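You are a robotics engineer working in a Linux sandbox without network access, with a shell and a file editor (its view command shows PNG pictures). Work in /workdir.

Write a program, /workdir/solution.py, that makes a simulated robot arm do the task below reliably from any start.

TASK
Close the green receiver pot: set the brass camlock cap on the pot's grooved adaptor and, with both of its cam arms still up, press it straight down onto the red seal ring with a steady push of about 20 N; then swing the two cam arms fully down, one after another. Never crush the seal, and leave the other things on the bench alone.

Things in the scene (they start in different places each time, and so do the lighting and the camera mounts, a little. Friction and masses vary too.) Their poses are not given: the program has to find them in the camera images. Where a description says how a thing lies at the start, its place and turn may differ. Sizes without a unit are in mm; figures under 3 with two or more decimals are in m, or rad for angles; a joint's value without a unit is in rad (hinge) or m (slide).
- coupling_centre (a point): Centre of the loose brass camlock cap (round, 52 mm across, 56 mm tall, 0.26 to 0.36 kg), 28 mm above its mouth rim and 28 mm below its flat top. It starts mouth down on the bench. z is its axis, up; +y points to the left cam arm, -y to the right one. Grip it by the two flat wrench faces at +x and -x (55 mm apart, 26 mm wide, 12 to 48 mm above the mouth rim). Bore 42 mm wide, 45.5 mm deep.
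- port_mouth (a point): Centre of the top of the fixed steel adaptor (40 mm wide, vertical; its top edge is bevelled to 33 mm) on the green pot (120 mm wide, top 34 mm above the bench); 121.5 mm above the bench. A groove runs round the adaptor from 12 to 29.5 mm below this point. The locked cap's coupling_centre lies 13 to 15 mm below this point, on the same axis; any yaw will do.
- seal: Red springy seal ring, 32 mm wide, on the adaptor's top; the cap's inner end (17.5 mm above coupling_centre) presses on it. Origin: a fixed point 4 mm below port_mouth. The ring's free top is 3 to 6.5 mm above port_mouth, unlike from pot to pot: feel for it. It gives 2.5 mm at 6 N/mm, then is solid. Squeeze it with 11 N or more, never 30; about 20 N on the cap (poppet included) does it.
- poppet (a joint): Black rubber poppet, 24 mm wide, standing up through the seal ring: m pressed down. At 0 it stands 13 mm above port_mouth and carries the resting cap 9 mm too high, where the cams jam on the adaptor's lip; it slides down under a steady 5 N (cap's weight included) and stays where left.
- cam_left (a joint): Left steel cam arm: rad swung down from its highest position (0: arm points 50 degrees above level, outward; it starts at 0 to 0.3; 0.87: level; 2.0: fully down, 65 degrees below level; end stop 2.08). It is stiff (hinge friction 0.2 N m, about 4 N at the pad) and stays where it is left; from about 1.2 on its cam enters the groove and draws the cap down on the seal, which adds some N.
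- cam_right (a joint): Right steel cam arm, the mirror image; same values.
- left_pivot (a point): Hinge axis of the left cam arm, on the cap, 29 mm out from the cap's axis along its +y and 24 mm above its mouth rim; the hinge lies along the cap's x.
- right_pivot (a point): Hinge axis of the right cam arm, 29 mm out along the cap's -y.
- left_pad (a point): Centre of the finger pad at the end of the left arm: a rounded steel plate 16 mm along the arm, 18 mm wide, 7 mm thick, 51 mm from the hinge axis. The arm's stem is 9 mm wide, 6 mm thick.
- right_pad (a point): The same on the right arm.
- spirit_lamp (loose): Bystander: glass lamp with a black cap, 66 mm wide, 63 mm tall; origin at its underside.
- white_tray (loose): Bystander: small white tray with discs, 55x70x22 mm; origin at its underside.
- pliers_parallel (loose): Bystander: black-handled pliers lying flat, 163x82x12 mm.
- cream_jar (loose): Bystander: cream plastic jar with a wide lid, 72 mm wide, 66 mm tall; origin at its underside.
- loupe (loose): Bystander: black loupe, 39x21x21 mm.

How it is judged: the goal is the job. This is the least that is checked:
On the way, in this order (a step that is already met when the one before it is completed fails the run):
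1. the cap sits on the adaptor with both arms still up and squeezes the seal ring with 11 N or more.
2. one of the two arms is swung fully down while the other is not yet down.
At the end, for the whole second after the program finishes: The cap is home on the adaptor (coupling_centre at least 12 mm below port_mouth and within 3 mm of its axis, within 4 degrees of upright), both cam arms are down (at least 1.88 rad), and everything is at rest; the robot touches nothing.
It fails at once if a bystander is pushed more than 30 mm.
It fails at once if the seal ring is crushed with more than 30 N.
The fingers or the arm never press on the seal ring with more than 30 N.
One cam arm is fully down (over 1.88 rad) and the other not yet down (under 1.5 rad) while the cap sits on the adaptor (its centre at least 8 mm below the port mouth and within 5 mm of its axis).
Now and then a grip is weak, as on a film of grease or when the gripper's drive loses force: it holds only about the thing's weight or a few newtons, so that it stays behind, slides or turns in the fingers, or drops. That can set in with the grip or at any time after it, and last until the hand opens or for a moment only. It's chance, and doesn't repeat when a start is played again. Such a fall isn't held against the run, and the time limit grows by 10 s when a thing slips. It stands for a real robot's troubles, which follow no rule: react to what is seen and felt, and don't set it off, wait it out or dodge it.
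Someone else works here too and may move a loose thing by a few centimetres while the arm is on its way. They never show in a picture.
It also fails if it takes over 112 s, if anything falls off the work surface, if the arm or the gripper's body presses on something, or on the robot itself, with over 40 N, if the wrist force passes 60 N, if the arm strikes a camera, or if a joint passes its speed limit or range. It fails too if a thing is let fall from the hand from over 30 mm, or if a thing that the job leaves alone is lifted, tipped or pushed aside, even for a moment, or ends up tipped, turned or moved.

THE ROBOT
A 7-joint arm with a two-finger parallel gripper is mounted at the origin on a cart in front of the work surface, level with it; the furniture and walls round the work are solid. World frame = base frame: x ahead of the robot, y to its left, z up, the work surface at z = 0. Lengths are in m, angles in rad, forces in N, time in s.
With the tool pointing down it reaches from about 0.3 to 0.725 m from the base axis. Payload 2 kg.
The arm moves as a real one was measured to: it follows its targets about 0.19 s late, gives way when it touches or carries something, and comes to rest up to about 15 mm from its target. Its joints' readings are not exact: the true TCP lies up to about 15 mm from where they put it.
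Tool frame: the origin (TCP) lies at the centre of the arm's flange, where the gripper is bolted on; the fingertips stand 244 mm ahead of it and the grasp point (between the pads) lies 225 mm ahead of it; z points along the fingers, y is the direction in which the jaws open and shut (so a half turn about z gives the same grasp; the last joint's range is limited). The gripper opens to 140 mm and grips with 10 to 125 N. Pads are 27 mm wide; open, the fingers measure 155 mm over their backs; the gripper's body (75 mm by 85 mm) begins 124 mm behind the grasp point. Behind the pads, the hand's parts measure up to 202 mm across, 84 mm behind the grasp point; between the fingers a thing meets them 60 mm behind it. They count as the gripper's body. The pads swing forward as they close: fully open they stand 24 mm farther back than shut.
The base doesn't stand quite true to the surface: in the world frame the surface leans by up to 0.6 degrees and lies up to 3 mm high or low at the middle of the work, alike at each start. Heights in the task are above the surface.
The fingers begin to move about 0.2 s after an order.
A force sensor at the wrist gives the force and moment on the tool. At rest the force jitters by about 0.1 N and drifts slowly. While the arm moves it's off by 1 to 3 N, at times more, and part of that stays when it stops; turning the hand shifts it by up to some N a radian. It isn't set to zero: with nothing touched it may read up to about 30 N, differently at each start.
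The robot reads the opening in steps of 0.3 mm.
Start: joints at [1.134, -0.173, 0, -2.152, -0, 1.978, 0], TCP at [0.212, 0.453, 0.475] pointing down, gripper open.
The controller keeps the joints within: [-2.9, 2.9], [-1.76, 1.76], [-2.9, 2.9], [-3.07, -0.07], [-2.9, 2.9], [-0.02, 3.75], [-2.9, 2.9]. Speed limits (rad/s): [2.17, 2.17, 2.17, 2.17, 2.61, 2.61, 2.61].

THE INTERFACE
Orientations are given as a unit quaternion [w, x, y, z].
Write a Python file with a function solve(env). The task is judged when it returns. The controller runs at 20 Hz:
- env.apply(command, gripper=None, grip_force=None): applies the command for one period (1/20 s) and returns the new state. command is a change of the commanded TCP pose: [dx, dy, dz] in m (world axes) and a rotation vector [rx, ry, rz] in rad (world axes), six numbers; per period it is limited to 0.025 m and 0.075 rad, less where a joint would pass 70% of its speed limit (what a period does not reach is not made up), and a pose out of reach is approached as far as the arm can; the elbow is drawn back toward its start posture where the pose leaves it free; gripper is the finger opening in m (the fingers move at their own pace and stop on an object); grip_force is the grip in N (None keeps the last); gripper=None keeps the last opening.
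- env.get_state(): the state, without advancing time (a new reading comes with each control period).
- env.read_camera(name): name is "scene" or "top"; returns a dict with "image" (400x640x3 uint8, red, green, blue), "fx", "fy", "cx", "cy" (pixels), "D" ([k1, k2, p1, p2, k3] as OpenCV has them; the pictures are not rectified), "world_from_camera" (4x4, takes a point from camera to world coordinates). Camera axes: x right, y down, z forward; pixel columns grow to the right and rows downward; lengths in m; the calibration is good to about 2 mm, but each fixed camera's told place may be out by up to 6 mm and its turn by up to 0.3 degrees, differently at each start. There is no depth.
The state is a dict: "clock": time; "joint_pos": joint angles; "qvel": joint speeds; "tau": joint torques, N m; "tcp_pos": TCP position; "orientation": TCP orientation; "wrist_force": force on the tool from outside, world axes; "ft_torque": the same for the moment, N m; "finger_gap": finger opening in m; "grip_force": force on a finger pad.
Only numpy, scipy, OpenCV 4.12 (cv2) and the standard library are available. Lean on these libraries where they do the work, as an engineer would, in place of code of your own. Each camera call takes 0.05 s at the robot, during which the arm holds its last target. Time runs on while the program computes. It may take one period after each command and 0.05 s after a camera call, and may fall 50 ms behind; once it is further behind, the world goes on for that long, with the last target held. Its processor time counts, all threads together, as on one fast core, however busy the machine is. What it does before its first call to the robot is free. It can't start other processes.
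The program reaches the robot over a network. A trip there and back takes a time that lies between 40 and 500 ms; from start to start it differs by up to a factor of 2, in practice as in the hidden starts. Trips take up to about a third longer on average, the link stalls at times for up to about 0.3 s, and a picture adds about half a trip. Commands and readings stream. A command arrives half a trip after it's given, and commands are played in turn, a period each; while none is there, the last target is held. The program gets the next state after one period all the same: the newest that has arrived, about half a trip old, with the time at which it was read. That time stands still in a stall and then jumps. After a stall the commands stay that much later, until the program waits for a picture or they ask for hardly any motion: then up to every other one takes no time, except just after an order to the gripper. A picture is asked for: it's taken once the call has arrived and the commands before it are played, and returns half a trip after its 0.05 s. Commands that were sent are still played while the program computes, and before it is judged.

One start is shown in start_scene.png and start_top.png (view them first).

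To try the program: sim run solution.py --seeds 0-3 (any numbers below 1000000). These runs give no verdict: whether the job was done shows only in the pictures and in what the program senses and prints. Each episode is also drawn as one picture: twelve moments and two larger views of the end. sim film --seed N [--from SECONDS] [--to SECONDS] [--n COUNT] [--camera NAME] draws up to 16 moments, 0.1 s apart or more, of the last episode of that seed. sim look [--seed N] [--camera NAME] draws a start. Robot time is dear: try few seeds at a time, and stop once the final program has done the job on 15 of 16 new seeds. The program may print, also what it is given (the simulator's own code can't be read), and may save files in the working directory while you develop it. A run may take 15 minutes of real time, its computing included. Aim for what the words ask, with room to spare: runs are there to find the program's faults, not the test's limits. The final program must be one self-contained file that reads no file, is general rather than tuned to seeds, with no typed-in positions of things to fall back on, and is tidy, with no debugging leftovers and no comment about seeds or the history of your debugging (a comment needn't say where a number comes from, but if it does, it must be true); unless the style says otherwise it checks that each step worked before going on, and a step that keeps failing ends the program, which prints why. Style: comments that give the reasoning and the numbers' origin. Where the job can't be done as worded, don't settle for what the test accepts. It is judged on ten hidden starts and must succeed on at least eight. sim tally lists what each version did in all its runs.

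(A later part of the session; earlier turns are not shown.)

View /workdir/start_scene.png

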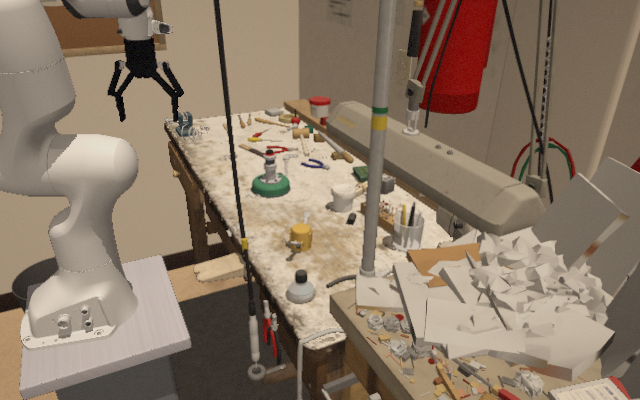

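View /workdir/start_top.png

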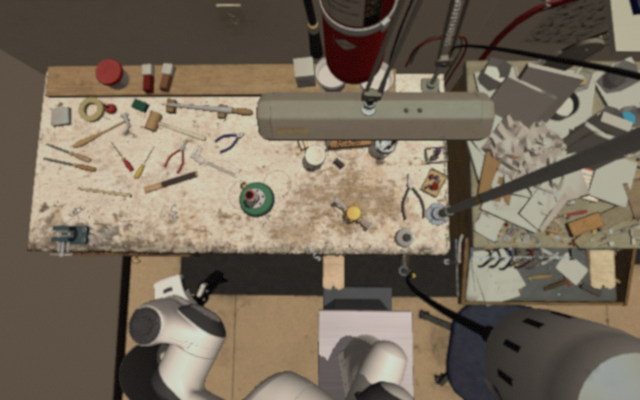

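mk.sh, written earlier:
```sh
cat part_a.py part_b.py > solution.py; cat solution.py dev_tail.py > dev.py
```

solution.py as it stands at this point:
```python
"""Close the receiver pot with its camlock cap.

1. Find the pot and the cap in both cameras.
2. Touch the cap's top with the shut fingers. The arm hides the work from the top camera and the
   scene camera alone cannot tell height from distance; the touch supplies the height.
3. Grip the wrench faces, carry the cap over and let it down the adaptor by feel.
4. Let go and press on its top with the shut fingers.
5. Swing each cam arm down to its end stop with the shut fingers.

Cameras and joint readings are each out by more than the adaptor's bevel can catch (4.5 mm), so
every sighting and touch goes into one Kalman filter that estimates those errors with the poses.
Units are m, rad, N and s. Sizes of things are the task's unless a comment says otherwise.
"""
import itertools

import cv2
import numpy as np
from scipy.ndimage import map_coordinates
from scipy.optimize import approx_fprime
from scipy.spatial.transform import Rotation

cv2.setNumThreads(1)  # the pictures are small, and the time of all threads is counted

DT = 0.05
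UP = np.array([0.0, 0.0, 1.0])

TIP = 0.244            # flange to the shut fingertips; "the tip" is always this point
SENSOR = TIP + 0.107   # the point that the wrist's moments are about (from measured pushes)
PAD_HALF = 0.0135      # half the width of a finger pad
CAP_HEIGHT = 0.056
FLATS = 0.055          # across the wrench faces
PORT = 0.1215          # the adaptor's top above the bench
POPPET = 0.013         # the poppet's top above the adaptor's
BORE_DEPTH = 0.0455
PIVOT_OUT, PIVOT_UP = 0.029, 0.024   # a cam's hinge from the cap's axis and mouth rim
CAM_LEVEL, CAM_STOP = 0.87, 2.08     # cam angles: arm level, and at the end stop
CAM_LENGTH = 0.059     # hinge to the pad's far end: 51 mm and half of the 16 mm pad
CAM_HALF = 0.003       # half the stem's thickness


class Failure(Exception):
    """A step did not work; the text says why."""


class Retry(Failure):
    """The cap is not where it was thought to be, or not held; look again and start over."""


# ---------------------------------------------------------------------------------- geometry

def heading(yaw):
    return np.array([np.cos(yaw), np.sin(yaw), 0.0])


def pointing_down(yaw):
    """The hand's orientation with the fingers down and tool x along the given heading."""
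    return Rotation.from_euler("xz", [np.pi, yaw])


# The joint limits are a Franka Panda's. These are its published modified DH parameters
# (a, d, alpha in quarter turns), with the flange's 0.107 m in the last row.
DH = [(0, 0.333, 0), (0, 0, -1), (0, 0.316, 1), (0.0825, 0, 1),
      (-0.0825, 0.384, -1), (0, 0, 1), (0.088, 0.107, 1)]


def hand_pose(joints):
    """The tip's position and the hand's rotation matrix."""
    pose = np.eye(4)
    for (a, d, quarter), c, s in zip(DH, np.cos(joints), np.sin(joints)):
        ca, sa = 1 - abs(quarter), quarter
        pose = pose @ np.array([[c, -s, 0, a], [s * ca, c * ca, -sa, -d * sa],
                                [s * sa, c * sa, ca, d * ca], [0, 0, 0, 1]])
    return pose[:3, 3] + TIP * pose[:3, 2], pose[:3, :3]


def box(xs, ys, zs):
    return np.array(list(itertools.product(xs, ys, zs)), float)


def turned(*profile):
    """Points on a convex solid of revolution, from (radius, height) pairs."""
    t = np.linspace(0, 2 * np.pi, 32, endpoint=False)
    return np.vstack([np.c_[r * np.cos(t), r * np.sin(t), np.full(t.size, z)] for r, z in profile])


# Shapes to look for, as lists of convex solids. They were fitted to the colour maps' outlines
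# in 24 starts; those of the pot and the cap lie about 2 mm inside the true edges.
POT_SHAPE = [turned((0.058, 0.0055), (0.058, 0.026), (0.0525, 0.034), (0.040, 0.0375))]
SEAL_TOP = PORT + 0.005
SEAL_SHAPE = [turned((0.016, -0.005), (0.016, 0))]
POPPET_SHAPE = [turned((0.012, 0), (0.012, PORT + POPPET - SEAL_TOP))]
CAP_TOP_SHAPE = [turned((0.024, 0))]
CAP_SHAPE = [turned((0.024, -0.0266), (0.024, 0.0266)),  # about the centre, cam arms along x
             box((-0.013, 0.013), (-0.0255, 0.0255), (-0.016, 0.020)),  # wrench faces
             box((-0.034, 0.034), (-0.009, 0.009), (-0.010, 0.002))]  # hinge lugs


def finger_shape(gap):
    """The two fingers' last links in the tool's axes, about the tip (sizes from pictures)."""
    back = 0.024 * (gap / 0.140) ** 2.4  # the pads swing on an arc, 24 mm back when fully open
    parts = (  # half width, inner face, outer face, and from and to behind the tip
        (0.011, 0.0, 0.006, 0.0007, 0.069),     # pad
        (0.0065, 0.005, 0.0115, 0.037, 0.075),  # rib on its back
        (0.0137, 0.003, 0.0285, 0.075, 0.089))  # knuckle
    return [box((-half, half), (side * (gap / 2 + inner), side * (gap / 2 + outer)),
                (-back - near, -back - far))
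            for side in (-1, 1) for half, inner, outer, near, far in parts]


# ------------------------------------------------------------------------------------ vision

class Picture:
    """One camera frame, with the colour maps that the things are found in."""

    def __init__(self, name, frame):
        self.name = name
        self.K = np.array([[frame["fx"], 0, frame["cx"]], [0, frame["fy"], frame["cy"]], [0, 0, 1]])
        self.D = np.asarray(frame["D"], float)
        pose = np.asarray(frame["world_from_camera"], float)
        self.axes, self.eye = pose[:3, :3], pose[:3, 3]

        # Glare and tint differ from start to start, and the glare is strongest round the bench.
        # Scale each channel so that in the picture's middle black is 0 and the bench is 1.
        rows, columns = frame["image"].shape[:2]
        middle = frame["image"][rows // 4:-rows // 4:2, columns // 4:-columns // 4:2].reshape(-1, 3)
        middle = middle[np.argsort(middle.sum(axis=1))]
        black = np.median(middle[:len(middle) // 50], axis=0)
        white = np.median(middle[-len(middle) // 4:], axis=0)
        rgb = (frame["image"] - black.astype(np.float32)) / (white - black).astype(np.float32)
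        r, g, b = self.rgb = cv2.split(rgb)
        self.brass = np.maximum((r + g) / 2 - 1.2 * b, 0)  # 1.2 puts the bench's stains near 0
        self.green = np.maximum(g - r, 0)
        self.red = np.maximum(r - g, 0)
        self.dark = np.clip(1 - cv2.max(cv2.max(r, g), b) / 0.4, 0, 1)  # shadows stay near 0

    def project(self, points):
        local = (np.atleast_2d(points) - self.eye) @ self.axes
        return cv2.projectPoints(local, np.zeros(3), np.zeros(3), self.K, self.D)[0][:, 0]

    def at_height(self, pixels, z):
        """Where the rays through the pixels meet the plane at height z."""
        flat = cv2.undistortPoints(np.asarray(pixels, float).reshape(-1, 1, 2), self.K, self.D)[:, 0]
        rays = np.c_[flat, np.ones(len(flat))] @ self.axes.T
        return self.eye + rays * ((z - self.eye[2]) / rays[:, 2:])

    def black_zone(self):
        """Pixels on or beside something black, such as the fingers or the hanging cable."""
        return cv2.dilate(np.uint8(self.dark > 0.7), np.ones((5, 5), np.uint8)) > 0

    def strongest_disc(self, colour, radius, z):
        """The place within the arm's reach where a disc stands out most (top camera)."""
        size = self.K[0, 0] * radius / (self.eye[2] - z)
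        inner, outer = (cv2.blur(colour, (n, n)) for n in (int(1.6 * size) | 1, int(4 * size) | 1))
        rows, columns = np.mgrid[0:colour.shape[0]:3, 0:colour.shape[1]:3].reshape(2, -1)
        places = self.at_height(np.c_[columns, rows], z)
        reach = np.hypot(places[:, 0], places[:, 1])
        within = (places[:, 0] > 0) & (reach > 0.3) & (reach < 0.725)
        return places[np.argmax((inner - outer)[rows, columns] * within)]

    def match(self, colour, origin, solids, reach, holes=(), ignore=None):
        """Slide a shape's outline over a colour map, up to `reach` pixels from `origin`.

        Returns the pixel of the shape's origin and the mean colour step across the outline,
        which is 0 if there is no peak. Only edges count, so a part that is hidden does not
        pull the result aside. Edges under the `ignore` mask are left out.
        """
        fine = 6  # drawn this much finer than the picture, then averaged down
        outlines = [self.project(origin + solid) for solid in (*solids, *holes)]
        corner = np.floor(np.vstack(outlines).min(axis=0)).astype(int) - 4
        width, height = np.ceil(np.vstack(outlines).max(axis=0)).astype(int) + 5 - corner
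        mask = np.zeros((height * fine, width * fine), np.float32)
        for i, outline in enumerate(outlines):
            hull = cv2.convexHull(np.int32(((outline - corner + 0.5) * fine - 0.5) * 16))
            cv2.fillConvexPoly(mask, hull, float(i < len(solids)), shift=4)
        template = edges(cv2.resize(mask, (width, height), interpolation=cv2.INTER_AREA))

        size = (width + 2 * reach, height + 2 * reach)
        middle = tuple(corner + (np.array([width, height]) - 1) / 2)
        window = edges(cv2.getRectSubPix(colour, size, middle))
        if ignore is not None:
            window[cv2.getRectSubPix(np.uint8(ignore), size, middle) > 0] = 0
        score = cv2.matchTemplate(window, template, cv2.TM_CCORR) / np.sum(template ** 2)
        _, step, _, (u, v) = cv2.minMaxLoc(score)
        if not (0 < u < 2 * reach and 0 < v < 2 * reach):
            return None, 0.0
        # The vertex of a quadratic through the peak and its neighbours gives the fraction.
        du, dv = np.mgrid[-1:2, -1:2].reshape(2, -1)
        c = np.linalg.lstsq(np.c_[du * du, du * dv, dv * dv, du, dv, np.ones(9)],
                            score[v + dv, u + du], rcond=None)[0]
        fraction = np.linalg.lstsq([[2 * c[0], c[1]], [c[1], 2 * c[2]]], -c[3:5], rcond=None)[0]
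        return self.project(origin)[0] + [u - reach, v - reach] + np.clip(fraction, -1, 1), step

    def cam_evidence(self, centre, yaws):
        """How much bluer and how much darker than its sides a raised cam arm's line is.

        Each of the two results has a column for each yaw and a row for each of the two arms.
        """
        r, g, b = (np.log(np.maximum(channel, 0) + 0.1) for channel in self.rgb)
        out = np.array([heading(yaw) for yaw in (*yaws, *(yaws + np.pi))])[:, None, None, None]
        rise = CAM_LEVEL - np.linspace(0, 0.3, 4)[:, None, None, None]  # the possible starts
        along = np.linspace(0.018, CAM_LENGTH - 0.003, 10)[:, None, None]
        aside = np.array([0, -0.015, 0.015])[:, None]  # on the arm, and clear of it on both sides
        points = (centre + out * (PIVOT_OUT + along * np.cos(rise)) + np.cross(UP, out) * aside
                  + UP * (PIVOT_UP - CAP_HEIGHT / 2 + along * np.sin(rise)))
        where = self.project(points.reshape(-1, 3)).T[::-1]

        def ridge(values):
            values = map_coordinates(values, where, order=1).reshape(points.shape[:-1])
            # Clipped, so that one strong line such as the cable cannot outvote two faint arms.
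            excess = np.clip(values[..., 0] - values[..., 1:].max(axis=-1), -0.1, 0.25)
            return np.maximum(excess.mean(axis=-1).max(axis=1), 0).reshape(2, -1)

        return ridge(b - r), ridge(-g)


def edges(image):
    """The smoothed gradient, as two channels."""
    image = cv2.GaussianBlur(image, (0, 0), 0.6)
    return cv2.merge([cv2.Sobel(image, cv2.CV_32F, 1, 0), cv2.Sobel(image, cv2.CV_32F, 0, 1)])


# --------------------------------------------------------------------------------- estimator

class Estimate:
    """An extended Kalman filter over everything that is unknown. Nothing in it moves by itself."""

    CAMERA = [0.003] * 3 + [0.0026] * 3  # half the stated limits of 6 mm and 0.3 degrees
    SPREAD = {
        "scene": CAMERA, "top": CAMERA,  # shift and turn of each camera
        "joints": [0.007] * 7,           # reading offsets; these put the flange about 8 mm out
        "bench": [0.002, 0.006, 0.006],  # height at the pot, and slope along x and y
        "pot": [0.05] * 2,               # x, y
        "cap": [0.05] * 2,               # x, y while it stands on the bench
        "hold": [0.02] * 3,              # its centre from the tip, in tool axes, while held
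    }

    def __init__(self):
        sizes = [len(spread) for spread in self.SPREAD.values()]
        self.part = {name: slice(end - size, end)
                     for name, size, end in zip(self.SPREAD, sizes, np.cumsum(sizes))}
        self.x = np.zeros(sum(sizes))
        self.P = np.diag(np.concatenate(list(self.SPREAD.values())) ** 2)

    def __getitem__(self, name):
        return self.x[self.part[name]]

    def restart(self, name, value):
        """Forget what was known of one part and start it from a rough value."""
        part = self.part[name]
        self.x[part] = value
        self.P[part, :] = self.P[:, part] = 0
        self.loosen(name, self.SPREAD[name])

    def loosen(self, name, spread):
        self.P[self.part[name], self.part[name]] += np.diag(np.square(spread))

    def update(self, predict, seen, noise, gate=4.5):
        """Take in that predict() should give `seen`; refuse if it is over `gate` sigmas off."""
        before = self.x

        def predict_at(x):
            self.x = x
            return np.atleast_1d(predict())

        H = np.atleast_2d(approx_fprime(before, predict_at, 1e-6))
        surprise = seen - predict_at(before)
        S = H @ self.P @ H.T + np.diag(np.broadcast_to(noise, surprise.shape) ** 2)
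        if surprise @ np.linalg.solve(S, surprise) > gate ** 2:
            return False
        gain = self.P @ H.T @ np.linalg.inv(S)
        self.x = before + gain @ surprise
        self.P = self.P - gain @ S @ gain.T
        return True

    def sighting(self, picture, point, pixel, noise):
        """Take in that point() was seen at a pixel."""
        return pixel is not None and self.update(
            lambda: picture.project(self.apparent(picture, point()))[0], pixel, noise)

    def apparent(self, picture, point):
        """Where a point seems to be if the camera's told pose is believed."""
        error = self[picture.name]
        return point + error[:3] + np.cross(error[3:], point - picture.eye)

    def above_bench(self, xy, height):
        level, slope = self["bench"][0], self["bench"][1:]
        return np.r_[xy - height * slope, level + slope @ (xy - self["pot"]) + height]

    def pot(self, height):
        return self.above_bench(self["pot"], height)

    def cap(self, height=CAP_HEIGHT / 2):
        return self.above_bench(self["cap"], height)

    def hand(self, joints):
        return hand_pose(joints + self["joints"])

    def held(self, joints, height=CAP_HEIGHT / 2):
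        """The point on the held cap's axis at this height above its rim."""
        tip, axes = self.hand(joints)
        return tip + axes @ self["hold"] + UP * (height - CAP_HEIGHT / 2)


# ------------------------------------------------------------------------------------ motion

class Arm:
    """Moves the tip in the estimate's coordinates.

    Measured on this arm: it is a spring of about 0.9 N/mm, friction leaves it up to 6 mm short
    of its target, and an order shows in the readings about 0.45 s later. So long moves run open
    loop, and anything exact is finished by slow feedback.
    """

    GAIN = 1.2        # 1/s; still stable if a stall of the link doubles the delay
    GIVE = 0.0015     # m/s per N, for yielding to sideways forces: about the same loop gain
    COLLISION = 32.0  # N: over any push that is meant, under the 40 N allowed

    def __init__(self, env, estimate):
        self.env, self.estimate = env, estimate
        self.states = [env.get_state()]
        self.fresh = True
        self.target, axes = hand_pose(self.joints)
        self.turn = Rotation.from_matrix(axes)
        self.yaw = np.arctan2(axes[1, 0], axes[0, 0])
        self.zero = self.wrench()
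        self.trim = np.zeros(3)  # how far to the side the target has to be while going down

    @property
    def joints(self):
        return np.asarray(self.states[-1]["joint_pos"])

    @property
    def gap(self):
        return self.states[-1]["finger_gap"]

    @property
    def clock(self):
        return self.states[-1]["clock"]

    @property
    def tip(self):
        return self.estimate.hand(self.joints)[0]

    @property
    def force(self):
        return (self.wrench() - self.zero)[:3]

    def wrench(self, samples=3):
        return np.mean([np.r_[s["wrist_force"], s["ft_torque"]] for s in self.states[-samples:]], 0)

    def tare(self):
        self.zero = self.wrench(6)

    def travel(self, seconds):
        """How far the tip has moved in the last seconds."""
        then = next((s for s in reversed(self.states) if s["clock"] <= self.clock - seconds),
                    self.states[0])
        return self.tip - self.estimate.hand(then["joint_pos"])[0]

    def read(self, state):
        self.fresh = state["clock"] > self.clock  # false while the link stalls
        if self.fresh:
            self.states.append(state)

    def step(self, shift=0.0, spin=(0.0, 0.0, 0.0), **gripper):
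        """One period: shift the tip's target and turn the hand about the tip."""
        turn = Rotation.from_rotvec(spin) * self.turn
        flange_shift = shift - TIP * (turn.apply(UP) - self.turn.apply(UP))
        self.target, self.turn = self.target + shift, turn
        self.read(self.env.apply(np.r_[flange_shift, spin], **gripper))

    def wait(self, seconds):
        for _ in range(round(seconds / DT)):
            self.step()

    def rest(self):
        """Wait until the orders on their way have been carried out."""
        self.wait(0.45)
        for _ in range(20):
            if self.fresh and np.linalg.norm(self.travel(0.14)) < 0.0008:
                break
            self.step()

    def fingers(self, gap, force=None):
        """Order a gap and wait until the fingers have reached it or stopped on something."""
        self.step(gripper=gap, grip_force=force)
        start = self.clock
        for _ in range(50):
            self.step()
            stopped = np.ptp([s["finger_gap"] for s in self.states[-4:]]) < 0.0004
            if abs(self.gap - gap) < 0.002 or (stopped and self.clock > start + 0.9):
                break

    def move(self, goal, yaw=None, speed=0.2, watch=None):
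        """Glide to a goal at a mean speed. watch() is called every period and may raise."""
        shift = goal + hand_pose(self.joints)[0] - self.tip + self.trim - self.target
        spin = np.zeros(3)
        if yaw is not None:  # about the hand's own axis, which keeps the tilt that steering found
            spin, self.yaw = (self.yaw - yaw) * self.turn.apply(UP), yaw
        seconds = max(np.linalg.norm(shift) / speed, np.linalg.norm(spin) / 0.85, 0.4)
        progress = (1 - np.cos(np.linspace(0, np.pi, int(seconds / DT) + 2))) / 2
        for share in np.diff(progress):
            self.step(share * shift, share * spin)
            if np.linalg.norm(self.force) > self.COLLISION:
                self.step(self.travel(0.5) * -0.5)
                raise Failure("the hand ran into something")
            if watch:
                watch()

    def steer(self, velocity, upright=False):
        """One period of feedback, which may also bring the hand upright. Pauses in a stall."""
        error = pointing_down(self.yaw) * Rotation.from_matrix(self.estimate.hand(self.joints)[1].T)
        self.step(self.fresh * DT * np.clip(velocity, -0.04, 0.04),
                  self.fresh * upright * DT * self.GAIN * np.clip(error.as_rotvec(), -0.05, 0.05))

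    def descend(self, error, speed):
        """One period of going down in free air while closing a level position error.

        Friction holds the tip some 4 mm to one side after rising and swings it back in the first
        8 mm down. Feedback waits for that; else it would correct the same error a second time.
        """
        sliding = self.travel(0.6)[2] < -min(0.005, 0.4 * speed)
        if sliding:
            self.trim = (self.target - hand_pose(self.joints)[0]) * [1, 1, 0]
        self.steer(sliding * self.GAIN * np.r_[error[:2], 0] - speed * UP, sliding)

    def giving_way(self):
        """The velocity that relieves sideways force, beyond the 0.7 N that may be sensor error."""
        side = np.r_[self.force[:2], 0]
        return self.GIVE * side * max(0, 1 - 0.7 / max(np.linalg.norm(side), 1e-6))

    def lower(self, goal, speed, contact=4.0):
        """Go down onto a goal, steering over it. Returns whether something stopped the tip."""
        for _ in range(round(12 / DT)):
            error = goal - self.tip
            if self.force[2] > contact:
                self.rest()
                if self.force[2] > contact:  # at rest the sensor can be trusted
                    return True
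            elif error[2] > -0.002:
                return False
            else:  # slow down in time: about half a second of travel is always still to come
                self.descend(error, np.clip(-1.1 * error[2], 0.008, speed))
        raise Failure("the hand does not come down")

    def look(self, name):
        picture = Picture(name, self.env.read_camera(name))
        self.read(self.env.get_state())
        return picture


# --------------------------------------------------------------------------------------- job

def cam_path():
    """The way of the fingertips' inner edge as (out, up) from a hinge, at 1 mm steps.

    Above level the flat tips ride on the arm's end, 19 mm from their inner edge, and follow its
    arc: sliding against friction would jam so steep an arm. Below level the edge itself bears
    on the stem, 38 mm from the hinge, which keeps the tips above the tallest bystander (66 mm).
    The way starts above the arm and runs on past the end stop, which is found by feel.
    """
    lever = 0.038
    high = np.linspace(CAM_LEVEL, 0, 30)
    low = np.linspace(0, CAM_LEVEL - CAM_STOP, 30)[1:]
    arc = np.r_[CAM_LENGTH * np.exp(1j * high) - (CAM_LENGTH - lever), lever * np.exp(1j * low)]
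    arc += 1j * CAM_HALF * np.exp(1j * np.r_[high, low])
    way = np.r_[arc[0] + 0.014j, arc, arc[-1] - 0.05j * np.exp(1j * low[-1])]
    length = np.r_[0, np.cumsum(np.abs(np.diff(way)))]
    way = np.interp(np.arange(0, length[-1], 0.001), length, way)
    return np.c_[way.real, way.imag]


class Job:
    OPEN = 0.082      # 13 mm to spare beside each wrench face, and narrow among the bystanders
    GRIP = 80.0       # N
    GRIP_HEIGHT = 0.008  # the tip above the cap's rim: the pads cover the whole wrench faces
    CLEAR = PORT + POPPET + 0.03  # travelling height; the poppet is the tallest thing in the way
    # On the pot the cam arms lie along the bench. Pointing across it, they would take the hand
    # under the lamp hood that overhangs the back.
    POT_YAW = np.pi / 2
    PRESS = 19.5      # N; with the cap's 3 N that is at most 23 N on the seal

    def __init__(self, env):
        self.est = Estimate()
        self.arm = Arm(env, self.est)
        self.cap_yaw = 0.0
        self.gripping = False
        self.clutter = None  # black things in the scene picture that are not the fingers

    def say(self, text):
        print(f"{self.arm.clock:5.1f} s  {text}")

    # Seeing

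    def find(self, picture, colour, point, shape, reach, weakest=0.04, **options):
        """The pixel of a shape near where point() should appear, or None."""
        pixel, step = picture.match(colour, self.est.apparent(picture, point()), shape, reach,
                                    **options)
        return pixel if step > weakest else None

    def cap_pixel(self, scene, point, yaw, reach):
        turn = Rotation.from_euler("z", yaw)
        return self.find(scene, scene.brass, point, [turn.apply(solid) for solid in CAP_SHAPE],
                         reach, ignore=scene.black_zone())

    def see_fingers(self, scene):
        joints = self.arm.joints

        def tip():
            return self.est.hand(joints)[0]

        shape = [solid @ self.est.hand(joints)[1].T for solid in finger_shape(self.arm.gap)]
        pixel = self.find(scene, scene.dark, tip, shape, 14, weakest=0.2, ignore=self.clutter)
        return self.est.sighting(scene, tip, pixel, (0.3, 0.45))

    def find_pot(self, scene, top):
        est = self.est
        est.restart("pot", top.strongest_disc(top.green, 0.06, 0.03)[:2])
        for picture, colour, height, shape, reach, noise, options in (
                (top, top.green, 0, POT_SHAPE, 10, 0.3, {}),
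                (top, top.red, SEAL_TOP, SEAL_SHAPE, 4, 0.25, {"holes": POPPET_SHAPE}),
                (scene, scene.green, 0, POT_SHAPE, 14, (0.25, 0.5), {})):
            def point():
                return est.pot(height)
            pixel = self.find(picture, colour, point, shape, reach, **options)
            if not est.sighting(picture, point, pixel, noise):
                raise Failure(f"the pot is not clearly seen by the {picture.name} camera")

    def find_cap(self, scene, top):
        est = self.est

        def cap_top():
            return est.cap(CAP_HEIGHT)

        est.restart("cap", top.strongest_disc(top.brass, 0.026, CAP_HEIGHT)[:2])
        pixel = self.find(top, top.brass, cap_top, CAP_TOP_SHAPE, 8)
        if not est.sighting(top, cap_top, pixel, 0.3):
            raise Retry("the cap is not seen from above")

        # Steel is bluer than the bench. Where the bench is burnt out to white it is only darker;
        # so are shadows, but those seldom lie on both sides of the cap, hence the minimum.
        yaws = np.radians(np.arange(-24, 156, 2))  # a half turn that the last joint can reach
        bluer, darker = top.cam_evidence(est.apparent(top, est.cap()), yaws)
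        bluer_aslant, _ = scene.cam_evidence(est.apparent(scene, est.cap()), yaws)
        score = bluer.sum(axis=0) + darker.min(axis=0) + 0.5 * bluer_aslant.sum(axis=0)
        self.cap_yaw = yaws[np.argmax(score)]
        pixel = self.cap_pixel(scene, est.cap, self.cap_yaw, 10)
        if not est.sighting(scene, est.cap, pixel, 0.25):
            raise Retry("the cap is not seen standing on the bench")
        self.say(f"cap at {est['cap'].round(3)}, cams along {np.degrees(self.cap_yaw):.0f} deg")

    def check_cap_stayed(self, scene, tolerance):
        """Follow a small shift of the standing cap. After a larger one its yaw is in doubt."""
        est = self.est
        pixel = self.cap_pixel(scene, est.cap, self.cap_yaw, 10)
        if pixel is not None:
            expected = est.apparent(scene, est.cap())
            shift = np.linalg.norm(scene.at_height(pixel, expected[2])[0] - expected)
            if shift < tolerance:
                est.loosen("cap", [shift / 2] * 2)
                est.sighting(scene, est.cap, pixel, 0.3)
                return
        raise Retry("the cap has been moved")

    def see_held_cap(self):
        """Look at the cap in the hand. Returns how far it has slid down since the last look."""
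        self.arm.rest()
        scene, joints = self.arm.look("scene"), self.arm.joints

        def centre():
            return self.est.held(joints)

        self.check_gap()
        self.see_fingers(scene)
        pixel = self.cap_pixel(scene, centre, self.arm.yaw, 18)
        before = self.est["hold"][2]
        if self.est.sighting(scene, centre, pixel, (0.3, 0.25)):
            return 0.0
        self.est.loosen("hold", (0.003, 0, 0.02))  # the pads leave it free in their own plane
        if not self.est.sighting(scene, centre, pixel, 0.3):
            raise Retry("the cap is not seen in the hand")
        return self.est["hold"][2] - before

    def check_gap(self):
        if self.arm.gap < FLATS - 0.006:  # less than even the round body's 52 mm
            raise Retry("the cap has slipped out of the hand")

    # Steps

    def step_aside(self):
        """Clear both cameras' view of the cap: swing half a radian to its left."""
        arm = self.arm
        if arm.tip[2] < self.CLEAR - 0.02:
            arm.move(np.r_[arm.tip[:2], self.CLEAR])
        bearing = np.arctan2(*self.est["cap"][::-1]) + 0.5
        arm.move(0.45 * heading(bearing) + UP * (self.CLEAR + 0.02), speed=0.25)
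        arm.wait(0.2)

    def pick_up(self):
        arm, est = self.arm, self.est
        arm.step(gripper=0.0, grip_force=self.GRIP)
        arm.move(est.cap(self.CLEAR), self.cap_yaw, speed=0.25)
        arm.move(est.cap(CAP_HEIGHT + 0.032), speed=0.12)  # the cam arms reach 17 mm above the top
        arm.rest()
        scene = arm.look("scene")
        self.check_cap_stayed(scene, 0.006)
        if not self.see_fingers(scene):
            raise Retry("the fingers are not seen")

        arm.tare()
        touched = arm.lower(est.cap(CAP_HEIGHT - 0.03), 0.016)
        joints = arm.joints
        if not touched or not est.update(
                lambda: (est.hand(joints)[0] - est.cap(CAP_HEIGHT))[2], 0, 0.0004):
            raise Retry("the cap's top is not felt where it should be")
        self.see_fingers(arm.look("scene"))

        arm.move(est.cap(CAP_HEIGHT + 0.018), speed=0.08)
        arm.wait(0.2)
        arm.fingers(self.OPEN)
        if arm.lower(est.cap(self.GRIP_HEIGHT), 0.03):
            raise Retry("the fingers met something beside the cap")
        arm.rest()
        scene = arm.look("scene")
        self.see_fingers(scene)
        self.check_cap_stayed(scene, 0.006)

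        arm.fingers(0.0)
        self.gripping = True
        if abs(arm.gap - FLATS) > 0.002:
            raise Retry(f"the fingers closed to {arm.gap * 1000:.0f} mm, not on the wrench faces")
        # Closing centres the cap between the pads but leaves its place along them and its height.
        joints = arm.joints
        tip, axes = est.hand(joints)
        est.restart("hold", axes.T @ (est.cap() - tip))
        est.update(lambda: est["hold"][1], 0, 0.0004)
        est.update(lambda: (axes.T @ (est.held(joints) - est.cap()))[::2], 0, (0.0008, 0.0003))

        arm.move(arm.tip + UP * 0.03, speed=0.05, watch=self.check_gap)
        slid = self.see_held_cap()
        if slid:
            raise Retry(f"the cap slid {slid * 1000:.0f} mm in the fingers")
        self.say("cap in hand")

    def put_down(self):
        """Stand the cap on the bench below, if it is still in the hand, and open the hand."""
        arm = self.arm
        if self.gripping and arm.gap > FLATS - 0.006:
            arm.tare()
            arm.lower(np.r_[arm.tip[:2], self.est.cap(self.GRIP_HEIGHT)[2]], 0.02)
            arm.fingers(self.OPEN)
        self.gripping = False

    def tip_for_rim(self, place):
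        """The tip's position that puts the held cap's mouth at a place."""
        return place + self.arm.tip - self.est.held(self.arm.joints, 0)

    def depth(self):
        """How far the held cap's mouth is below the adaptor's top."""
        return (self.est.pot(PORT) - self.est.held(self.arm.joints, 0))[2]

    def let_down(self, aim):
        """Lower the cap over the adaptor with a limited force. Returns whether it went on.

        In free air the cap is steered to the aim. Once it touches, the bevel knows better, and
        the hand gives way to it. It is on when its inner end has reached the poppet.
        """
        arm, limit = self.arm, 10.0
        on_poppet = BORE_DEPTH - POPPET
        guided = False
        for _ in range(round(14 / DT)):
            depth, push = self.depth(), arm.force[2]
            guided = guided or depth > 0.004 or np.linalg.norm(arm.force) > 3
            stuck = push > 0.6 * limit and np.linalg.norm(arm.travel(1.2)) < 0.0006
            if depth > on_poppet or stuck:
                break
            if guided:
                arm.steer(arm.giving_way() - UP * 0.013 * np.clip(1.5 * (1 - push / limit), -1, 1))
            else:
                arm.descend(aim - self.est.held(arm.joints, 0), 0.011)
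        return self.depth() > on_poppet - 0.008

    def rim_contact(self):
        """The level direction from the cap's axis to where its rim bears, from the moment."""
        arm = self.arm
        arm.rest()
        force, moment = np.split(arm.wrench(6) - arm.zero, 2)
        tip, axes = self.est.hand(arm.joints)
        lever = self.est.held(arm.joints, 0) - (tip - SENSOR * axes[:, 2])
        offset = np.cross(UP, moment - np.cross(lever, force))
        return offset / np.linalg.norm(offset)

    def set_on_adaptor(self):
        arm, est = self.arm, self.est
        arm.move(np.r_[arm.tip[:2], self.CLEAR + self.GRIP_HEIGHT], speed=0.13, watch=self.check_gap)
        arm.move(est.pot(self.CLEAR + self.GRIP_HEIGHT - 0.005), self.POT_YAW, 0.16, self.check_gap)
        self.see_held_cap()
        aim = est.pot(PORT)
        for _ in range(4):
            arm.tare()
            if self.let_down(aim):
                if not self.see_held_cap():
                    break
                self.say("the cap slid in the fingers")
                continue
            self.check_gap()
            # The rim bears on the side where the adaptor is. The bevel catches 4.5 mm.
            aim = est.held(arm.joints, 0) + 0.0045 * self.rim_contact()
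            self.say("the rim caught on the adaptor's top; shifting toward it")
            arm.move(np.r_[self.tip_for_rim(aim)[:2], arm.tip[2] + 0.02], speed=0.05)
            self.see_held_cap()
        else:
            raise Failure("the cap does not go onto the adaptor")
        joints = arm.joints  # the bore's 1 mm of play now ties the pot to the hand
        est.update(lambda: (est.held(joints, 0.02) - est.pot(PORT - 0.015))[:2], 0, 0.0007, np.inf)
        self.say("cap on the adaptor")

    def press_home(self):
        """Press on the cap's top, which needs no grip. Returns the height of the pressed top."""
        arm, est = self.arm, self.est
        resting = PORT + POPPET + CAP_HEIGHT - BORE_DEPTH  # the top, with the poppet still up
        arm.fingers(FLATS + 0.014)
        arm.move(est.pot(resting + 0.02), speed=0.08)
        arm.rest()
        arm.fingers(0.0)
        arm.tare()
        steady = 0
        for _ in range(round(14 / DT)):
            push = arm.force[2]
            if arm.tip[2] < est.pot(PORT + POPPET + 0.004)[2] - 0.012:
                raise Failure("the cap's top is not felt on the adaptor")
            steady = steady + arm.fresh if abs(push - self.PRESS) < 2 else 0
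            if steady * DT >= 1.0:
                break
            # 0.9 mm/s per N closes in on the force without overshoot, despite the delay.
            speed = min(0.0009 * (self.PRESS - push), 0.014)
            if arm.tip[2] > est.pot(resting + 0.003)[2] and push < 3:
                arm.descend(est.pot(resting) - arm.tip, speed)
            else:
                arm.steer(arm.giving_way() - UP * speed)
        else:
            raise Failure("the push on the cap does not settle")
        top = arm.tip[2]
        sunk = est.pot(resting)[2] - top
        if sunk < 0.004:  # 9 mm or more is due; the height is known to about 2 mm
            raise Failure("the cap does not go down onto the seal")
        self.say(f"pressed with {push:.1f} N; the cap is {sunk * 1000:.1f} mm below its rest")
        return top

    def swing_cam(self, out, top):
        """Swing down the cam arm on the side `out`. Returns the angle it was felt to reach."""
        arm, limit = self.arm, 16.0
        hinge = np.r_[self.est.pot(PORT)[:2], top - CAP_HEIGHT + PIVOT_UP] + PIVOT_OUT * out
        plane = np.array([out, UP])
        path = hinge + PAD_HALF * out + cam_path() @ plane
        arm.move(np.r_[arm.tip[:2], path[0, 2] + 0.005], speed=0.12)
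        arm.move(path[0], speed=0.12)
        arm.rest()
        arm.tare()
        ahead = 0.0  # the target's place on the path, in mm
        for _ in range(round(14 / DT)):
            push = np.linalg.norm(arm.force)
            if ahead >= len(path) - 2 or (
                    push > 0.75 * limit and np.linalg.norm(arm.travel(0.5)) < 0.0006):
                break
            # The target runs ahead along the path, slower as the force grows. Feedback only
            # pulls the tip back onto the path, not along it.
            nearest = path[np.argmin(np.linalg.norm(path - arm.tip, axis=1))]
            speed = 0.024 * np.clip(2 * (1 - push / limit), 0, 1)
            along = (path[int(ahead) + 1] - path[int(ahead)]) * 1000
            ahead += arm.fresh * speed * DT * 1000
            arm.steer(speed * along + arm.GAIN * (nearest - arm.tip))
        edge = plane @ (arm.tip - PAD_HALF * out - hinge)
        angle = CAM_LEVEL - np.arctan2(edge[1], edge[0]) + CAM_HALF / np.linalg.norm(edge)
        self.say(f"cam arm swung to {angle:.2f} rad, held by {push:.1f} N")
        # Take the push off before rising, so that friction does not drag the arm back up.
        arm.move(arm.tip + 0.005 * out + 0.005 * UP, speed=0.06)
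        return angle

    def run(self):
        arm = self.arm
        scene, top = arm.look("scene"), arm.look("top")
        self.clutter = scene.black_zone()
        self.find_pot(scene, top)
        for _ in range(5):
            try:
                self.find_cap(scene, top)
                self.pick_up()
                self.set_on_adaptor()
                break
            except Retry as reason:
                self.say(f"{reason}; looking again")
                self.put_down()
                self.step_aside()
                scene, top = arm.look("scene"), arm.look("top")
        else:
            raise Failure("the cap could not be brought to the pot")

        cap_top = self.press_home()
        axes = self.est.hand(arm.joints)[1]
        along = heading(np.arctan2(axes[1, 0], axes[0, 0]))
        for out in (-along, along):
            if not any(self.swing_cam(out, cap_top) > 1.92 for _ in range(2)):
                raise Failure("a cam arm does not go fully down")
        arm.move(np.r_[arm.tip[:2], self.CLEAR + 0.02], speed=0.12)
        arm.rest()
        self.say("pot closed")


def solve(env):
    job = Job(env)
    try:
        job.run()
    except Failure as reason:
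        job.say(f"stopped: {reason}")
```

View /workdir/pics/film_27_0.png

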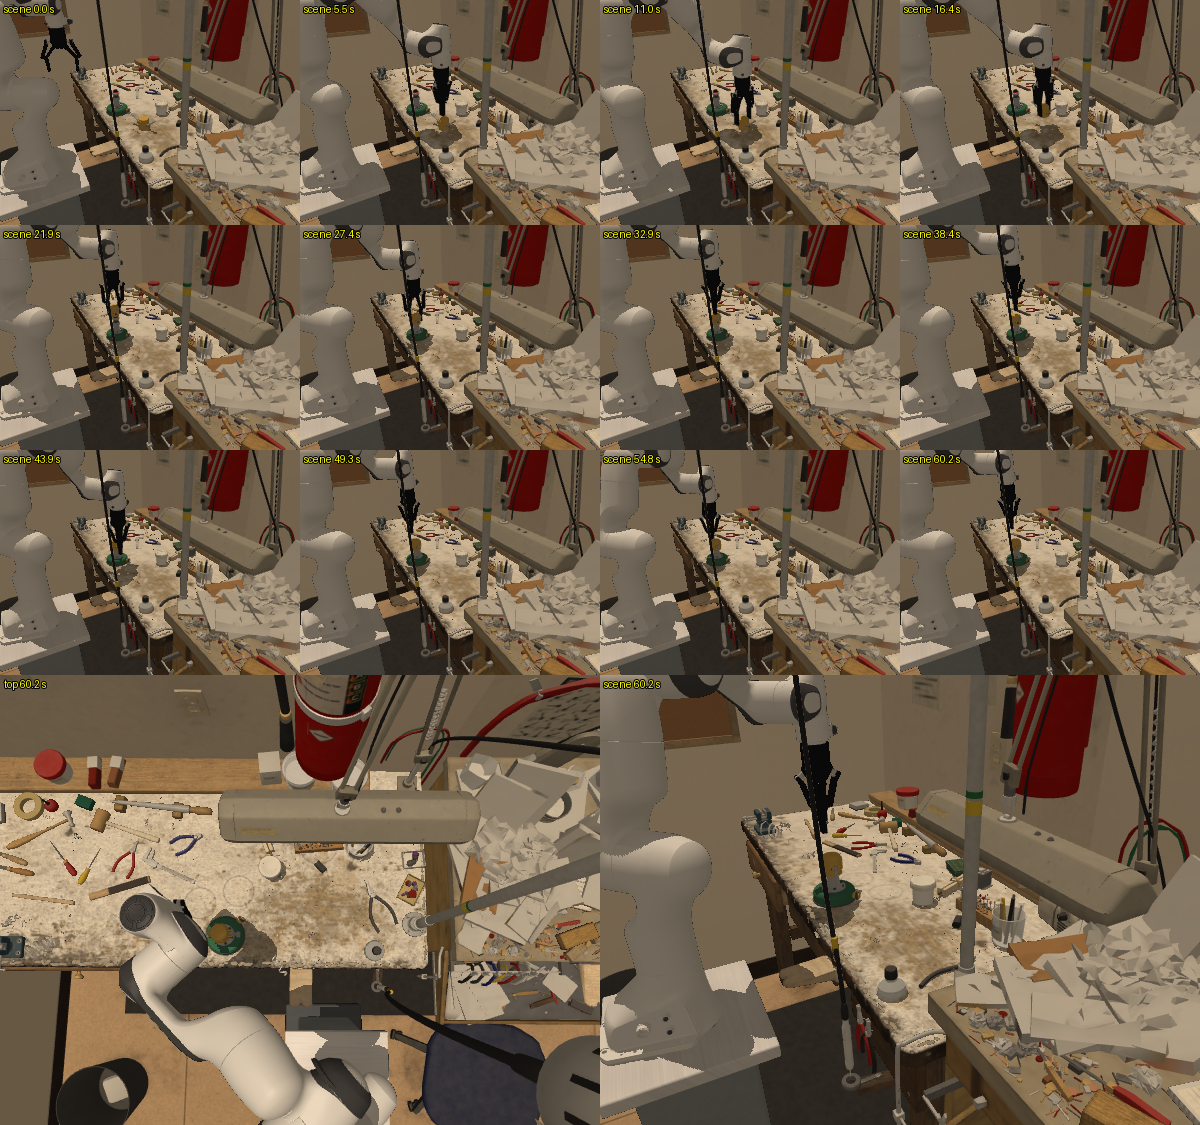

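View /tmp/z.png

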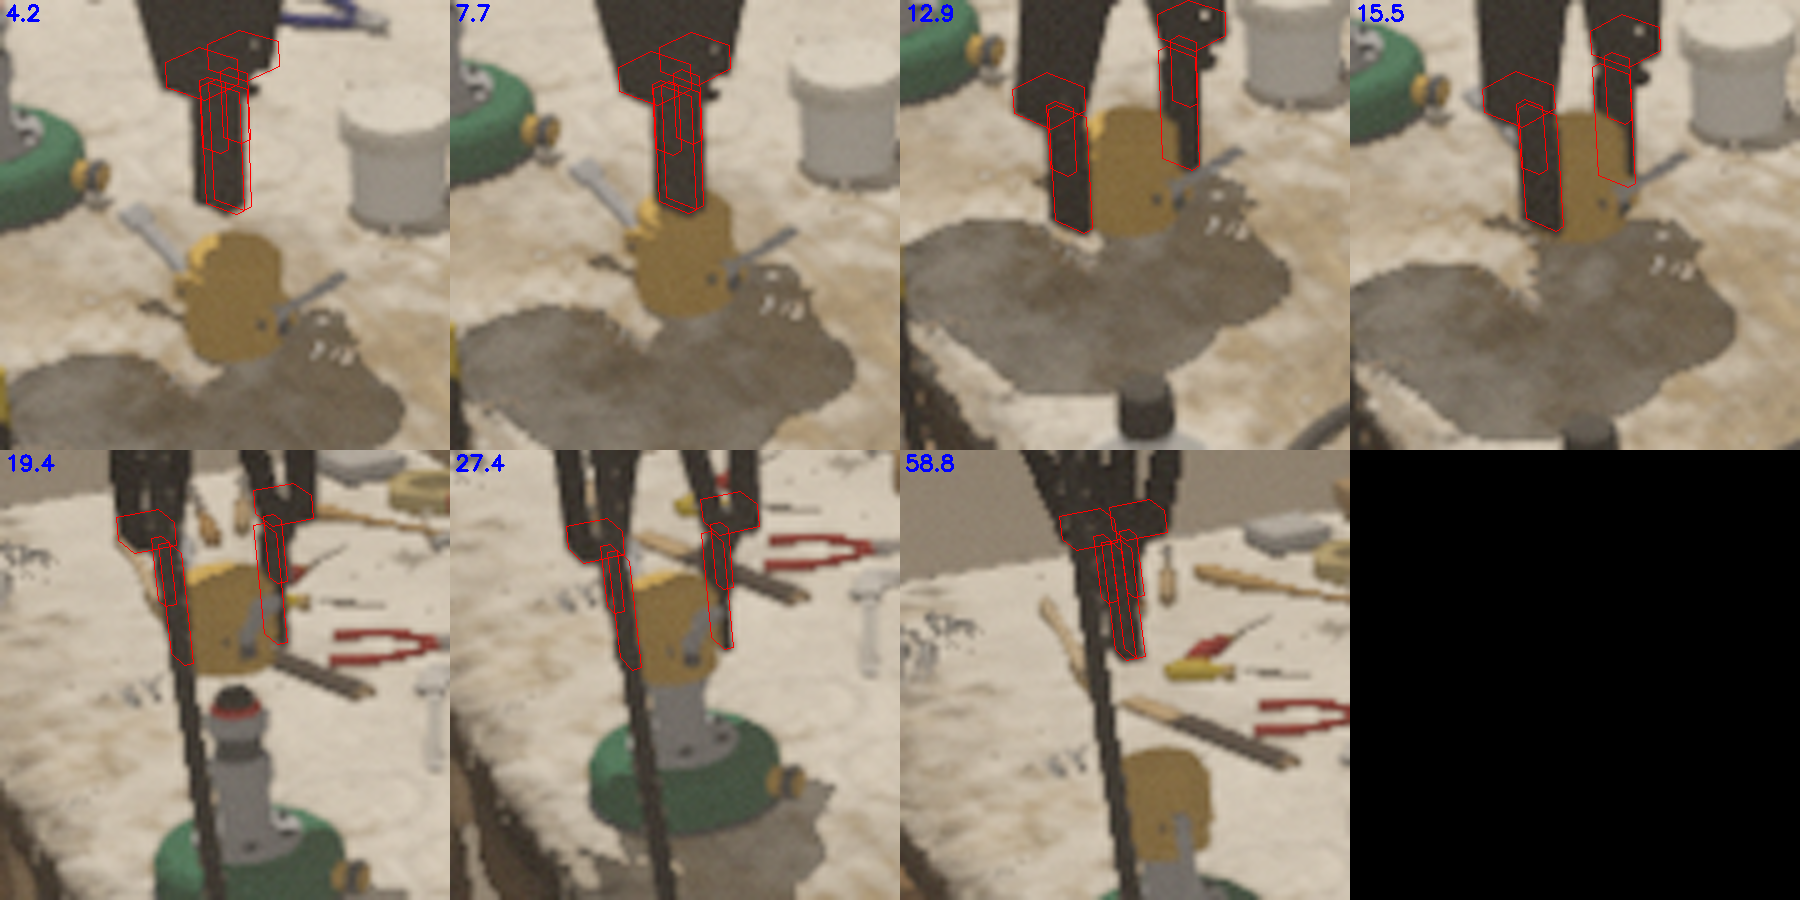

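```bash
cd /workdir; python3 - <<'E'
s=open('part_b.py').read()
def rep(a,b):
    global s
    assert a in s,a
    s=s.replace(a,b)
rep('''while going down

''','''while going down
        self.crest = self.trough = self.target[2]  # the tip's extremes since it last rose

''')
rep('''            self.states.append(state)
''','''            self.states.append(state)
            z = hand_pose(self.joints)[0][2]
            if z > self.trough + 0.004:
                self.crest = self.trough = z
            self.crest, self.trough = max(self.crest, z), min(self.trough, z)
''')
a=s.index('        Friction holds the tip some');b=s.index('    def giving_way')
s=s[:a]+'''        After rising, friction in the wrist holds the tip some 7 mm to one side, and the first
        RUN_IN of the way down swings it back. Feedback waits for that; else it would correct the
        same error a second time and overshoot.
        """
        run_in = self.crest - self.trough > self.RUN_IN
        if run_in:
            self.trim = (self.target - hand_pose(self.joints)[0]) * [1, 1, 0]
        self.steer(run_in * self.GAIN * np.r_[error[:2], 0] - speed * UP, run_in)

'''+s[b:]
rep("    COLLISION =","    RUN_IN = 0.018    # see descend()\n    COLLISION =")
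rep("self.fresh * upright * DT * self.GAIN * np.clip","self.fresh * upright * DT * self.GAIN / 2 * np.clip")
rep("GAIN = 1.2 ","GAIN = 1.1 ")
rep("arm.move(est.cap(CAP_HEIGHT + 0.018), speed=0.08)\n        arm.wait(0.2)\n","arm.move(est.cap(CAP_HEIGHT + 0.03), speed=0.08)\n")
rep("if abs(arm.gap - FLATS) > 0.002:","if not -0.0035 < arm.gap - FLATS < 0.001:  # the pads give about 2 mm under the grip")
rep("FLATS - 0.006","FLATS - 0.008")
rep("arm.move(arm.tip + UP * 0.03, speed=0.05","arm.move(est.cap(self.GRIP_HEIGHT + 0.035), speed=0.05")
rep('''        arm.move(np.r_[arm.tip[:2], self.CLEAR + self.GRIP_HEIGHT], speed=0.13, watch=self.check_gap)
        arm.move(est.pot(self.CLEAR + self.GRIP_HEIGHT - 0.005), self.POT_YAW, 0.16, self.check_gap)
''','''        hover = self.CLEAR + self.GRIP_HEIGHT - 0.005
        arm.move(est.cap(hover + 0.005), speed=0.13, watch=self.check_gap)
        arm.move(est.pot(hover + 0.035), self.POT_YAW, 0.16, self.check_gap)
        arm.move(est.pot(hover), speed=0.05, watch=self.check_gap)
''')
rep("self.arm.joints, 0), 0.011)","self.arm.joints, 0), 0.011)") if 0 else None
rep('''                arm.descend(aim - self.est.held(arm.joints, 0), 0.011)
''','''                error = aim - self.est.held(arm.joints, 0)
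                off = depth > -POPPET and np.linalg.norm(error[:2]) > 0.002
                arm.descend(error, 0.004 if off else 0.011)
''')
rep("arm.tip[2] + 0.02], speed=0.05)","arm.tip[2] + 0.035], speed=0.05)")
rep("est.pot(resting + 0.02), speed=0.08","est.pot(resting + 0.026), speed=0.08")
rep("PRESS = 19.5      # N; with the cap's 3 N that is at most 23 N on the seal","PRESS = 20.0      # N; with the cap's 3 N that is at most 23 N on the seal")
rep("abs(push - self.PRESS) < 2 ","abs(push - self.PRESS) < 1.5 ")
rep("0.9 mm/s per N","1.1 mm/s per N");rep("0.0009 * (self.PRESS","0.0011 * (self.PRESS")
rep("arc[-1] - 0.05j","arc[-1] - 0.09j")
rep("arm, limit = self.arm, 16.0","arm, limit = self.arm, 18.0")
a=s.index("        ahead = 0.0  #");b=s.index("            # The target runs ahead")
s=s[:a]+'''        ahead = 0.0  # the target's place on the path, in mm
        for _ in range(round(14 / DT)):
            push = np.linalg.norm(arm.force)
            edge = plane @ (arm.tip - PAD_HALF * out - hinge)
            angle = CAM_LEVEL - np.arctan2(edge[1], edge[0]) + CAM_HALF / np.linalg.norm(edge)
            # Swinging takes 4 to 9 N. At the stop the tip stands while the force grows.
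            standing = np.linalg.norm(arm.travel(0.4)) < 0.001
            if standing and push > (10 if angle > 2.0 else 0.9 * limit) or ahead >= len(path) - 2:
                break
'''+s[b:]
rep('''        edge = plane @ (arm.tip - PAD_HALF * out - hinge)
        angle = CAM_LEVEL - np.arctan2(edge[1], edge[0]) + CAM_HALF / np.linalg.norm(edge)
        self.say''','''        self.say''')
rep("speed = 0.024 * np.clip(2 * (1 - push / limit), 0, 1)","speed = 0.024 * np.clip(1.6 * (1 - push / limit), 0, 1)")
open('part_b.py','w').write(s)
E
sh mk.sh; sim run dev.py --seeds 1-4
```

```text
seed 1: ran (63.57 s, 0.07 s of it while the program computed)
  peaks (forces smoothed over 0.04 s; joint_speed as a share of its limit): {'wrist_N': 19.11, 'joint_speed': 0.33}
  printed:
      0.8 s  cap at [0.546 0.066], cams along 72 deg
     17.0 s  cap in hand
     29.7 s  cap on the adaptor
     40.6 s  pressed with 19.0 N; the cap is 11.6 mm below its rest
     49.0 s  cam arm swung to 2.25 rad, held by 12.9 N
     59.3 s  cam arm swung to 2.07 rad, held by 10.2 N
     61.7 s  pot closed
    533_313 find_pot[-1.6 -1. ] find_pot[-0.  -0.1] find_pot[2.6 0.4] find_cap[-0.1 -2.8] find_cap[1.1 1.5] check_cap_[0.1 0.3] see_finger[-3.5 -0.6] pick_up[-0.4] see_finger[-0.2  0.1] see_finger[-0.   0.5] check_cap_[ 0.3 -0. ] pick_up[0.8] pick_up[0. 0.] see_finger[-0.   0.1] see_held_c[-0.3  1. ] see_finger[ 0.  -0.5] see_held_c[-0.7  0.3] see_finger[ 0.5 -0.2] see_held_c[-0.   0.4] set_on_ada[-0.3  2.3]
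    joints [ 6.  -0.3  5.3 -4.5  3.6 -0.9  0.1] bench [-0.9 -1.9  8.4] hold [  0.1  -0.4 -21.5]
seed 2: ran (66.57 s, 0.07 s of it while the program computed)
  peaks (forces smoothed over 0.04 s; joint_speed as a share of its limit): {'wrist_N': 18.9, 'joint_speed': 0.6}; upsets: ['coupling was moved 19 mm at 2.7 s']
  printed:
      0.6 s  cap at [0.566 0.1  ], cams along 126 deg
      4.5 s  the cap has been moved; looking again
      7.0 s  cap at [0.583 0.091], cams along 126 deg
     21.7 s  cap in hand
     33.3 s  cap on the adaptor
     43.9 s  pressed with 19.0 N; the cap is 11.2 mm below its rest
     52.5 s  cam arm swung to 2.20 rad, held by 13.2 N
     62.5 s  cam arm swung to 2.11 rad, held by 10.1 N
     64.8 s  pot closed
    460_316 find_pot[ 1.9 -0.9] find_pot[ 0.1 -0.1] find_pot[-3.6 -0.3] find_cap[0.6 0.1] find_cap[1.  0.8] find_cap[0.6 0.9] find_cap[0.3 0.1] check_cap_[0.1 0. ] see_finger[-2.8 -0.9] pick_up[-1.] see_finger[-0.1 -0.1] see_finger[ 0.2 -0.1] check_cap_[1.1 0.1] pick_up[1.] pick_up[-0.  0.] see_finger[0. 0.] see_held_c[-1.2  0.9] see_finger[0.4 0.3] see_held_c[ 0.5 -0.4] see_finger[0.3 0.1] see_held_c[0.2 0.2] set_on_ada[-1.   0.4]
    joints [ 3.2 -1.7  3.9 -5.4  1.6 -4.3  0.2] bench [-0.8 -5.9  4.6] hold [  1.2  -0.2 -19.9]
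seed 3: ran (66.9 s, 0.07 s of it while the program computed)
  peaks (forces smoothed over 0.04 s; joint_speed as a share of its limit): {'wrist_N': 19.43, 'joint_speed': 0.33}; upsets: ['coupling was moved 25 mm at 2.3 s']
  printed:
      0.7 s  cap at [0.509 0.068], cams along 62 deg
      4.4 s  the cap has been moved; looking again
      6.9 s  cap at [0.496 0.089], cams along 62 deg
     21.5 s  cap in hand
     33.3 s  cap on the adaptor
     44.5 s  pressed with 19.1 N; the cap is 9.6 mm below its rest
     53.2 s  cam arm swung to 2.19 rad, held by 11.5 N
     62.8 s  cam arm swung to 2.11 rad, held by 10.7 N
     65.1 s  pot closed
    597_259 find_pot[-1.5 -0.9] find_pot[-0.  -0.3] find_pot[-1.3  0.7] find_cap[-1.3  0.5] find_cap[0.6 0.6] find_cap[1.6 1.1] find_cap[0.3 0.2] check_cap_[0.1 0.3] see_finger[-2.8  0.9] pick_up[3.2] see_finger[0.  0.6] see_finger[0.2 0.1] check_cap_[ 0.4 -0. ] pick_up[0.5] pick_up[0. 0.] see_finger[-0.  0.] see_held_c[-0.2 -0.1] see_finger[-0.7 -0.5] see_held_c[-0.7  0.2] see_finger[ 0.2 -0.4] see_held_c[0.  0.2] set_on_ada[0.1 1.6]
    joints [ 3.5 -2.2  1.6 -4.1  5.8 -3.   0.1] bench [-1.  -0.4  5.2] hold [  0.2  -0.2 -21.1]
seed 4: ran (65.43 s, 0.06 s of it while the program computed)
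  peaks (forces smoothed over 0.04 s; joint_speed as a share of its limit): {'wrist_N': 19.38, 'joint_speed': 0.45}
  printed:
      0.8 s  cap at [0.619 0.035], cams along 100 deg
     18.6 s  cap in hand
     30.7 s  cap on the adaptor
     41.3 s  pressed with 19.1 N; the cap is 12.7 mm below its rest
     50.2 s  cam arm swung to 2.23 rad, held by 14.0 N
     61.0 s  cam arm swung to 2.09 rad, held by 10.1 N
     63.5 s  pot closed
    478_329 find_pot[-0.5  0.7] find_pot[ 0.3 -0.1] find_pot[-0.9  0. ] find_cap[ 1.1 -1.2] find_cap[1.7 0.5] check_cap_[0.2 0.2] see_finger[-4.7  0.2] pick_up[2.7] see_finger[-0.2  0.3] see_finger[0.1 0.6] check_cap_[1.4 0. ] pick_up[-2.7] pick_up[0. 0.] see_finger[0.1 0.4] see_held_c[-0.7  0.5] see_finger[-0.2 -0.1] see_held_c[-0.4 -0.2] see_finger[0.2 0.1] see_held_c[ 0.1 -0. ] set_on_ada[-1.1  1.5]
    joints [ 4.6 -0.5  2.1 -5.   5.5 -5.6  0.1] bench [-0.9 -4.9  6.2] hold [  0.1  -0.3 -18.3]
seed 1 drawn, picture: /workdir/pics/film_31_1.png
seed 2 drawn, picture: /workdir/pics/film_31_2.png
seed 3 drawn, picture: /workdir/pics/film_31_3.png
seed 4 drawn, picture: /workdir/pics/film_31_4.png
4 run
```

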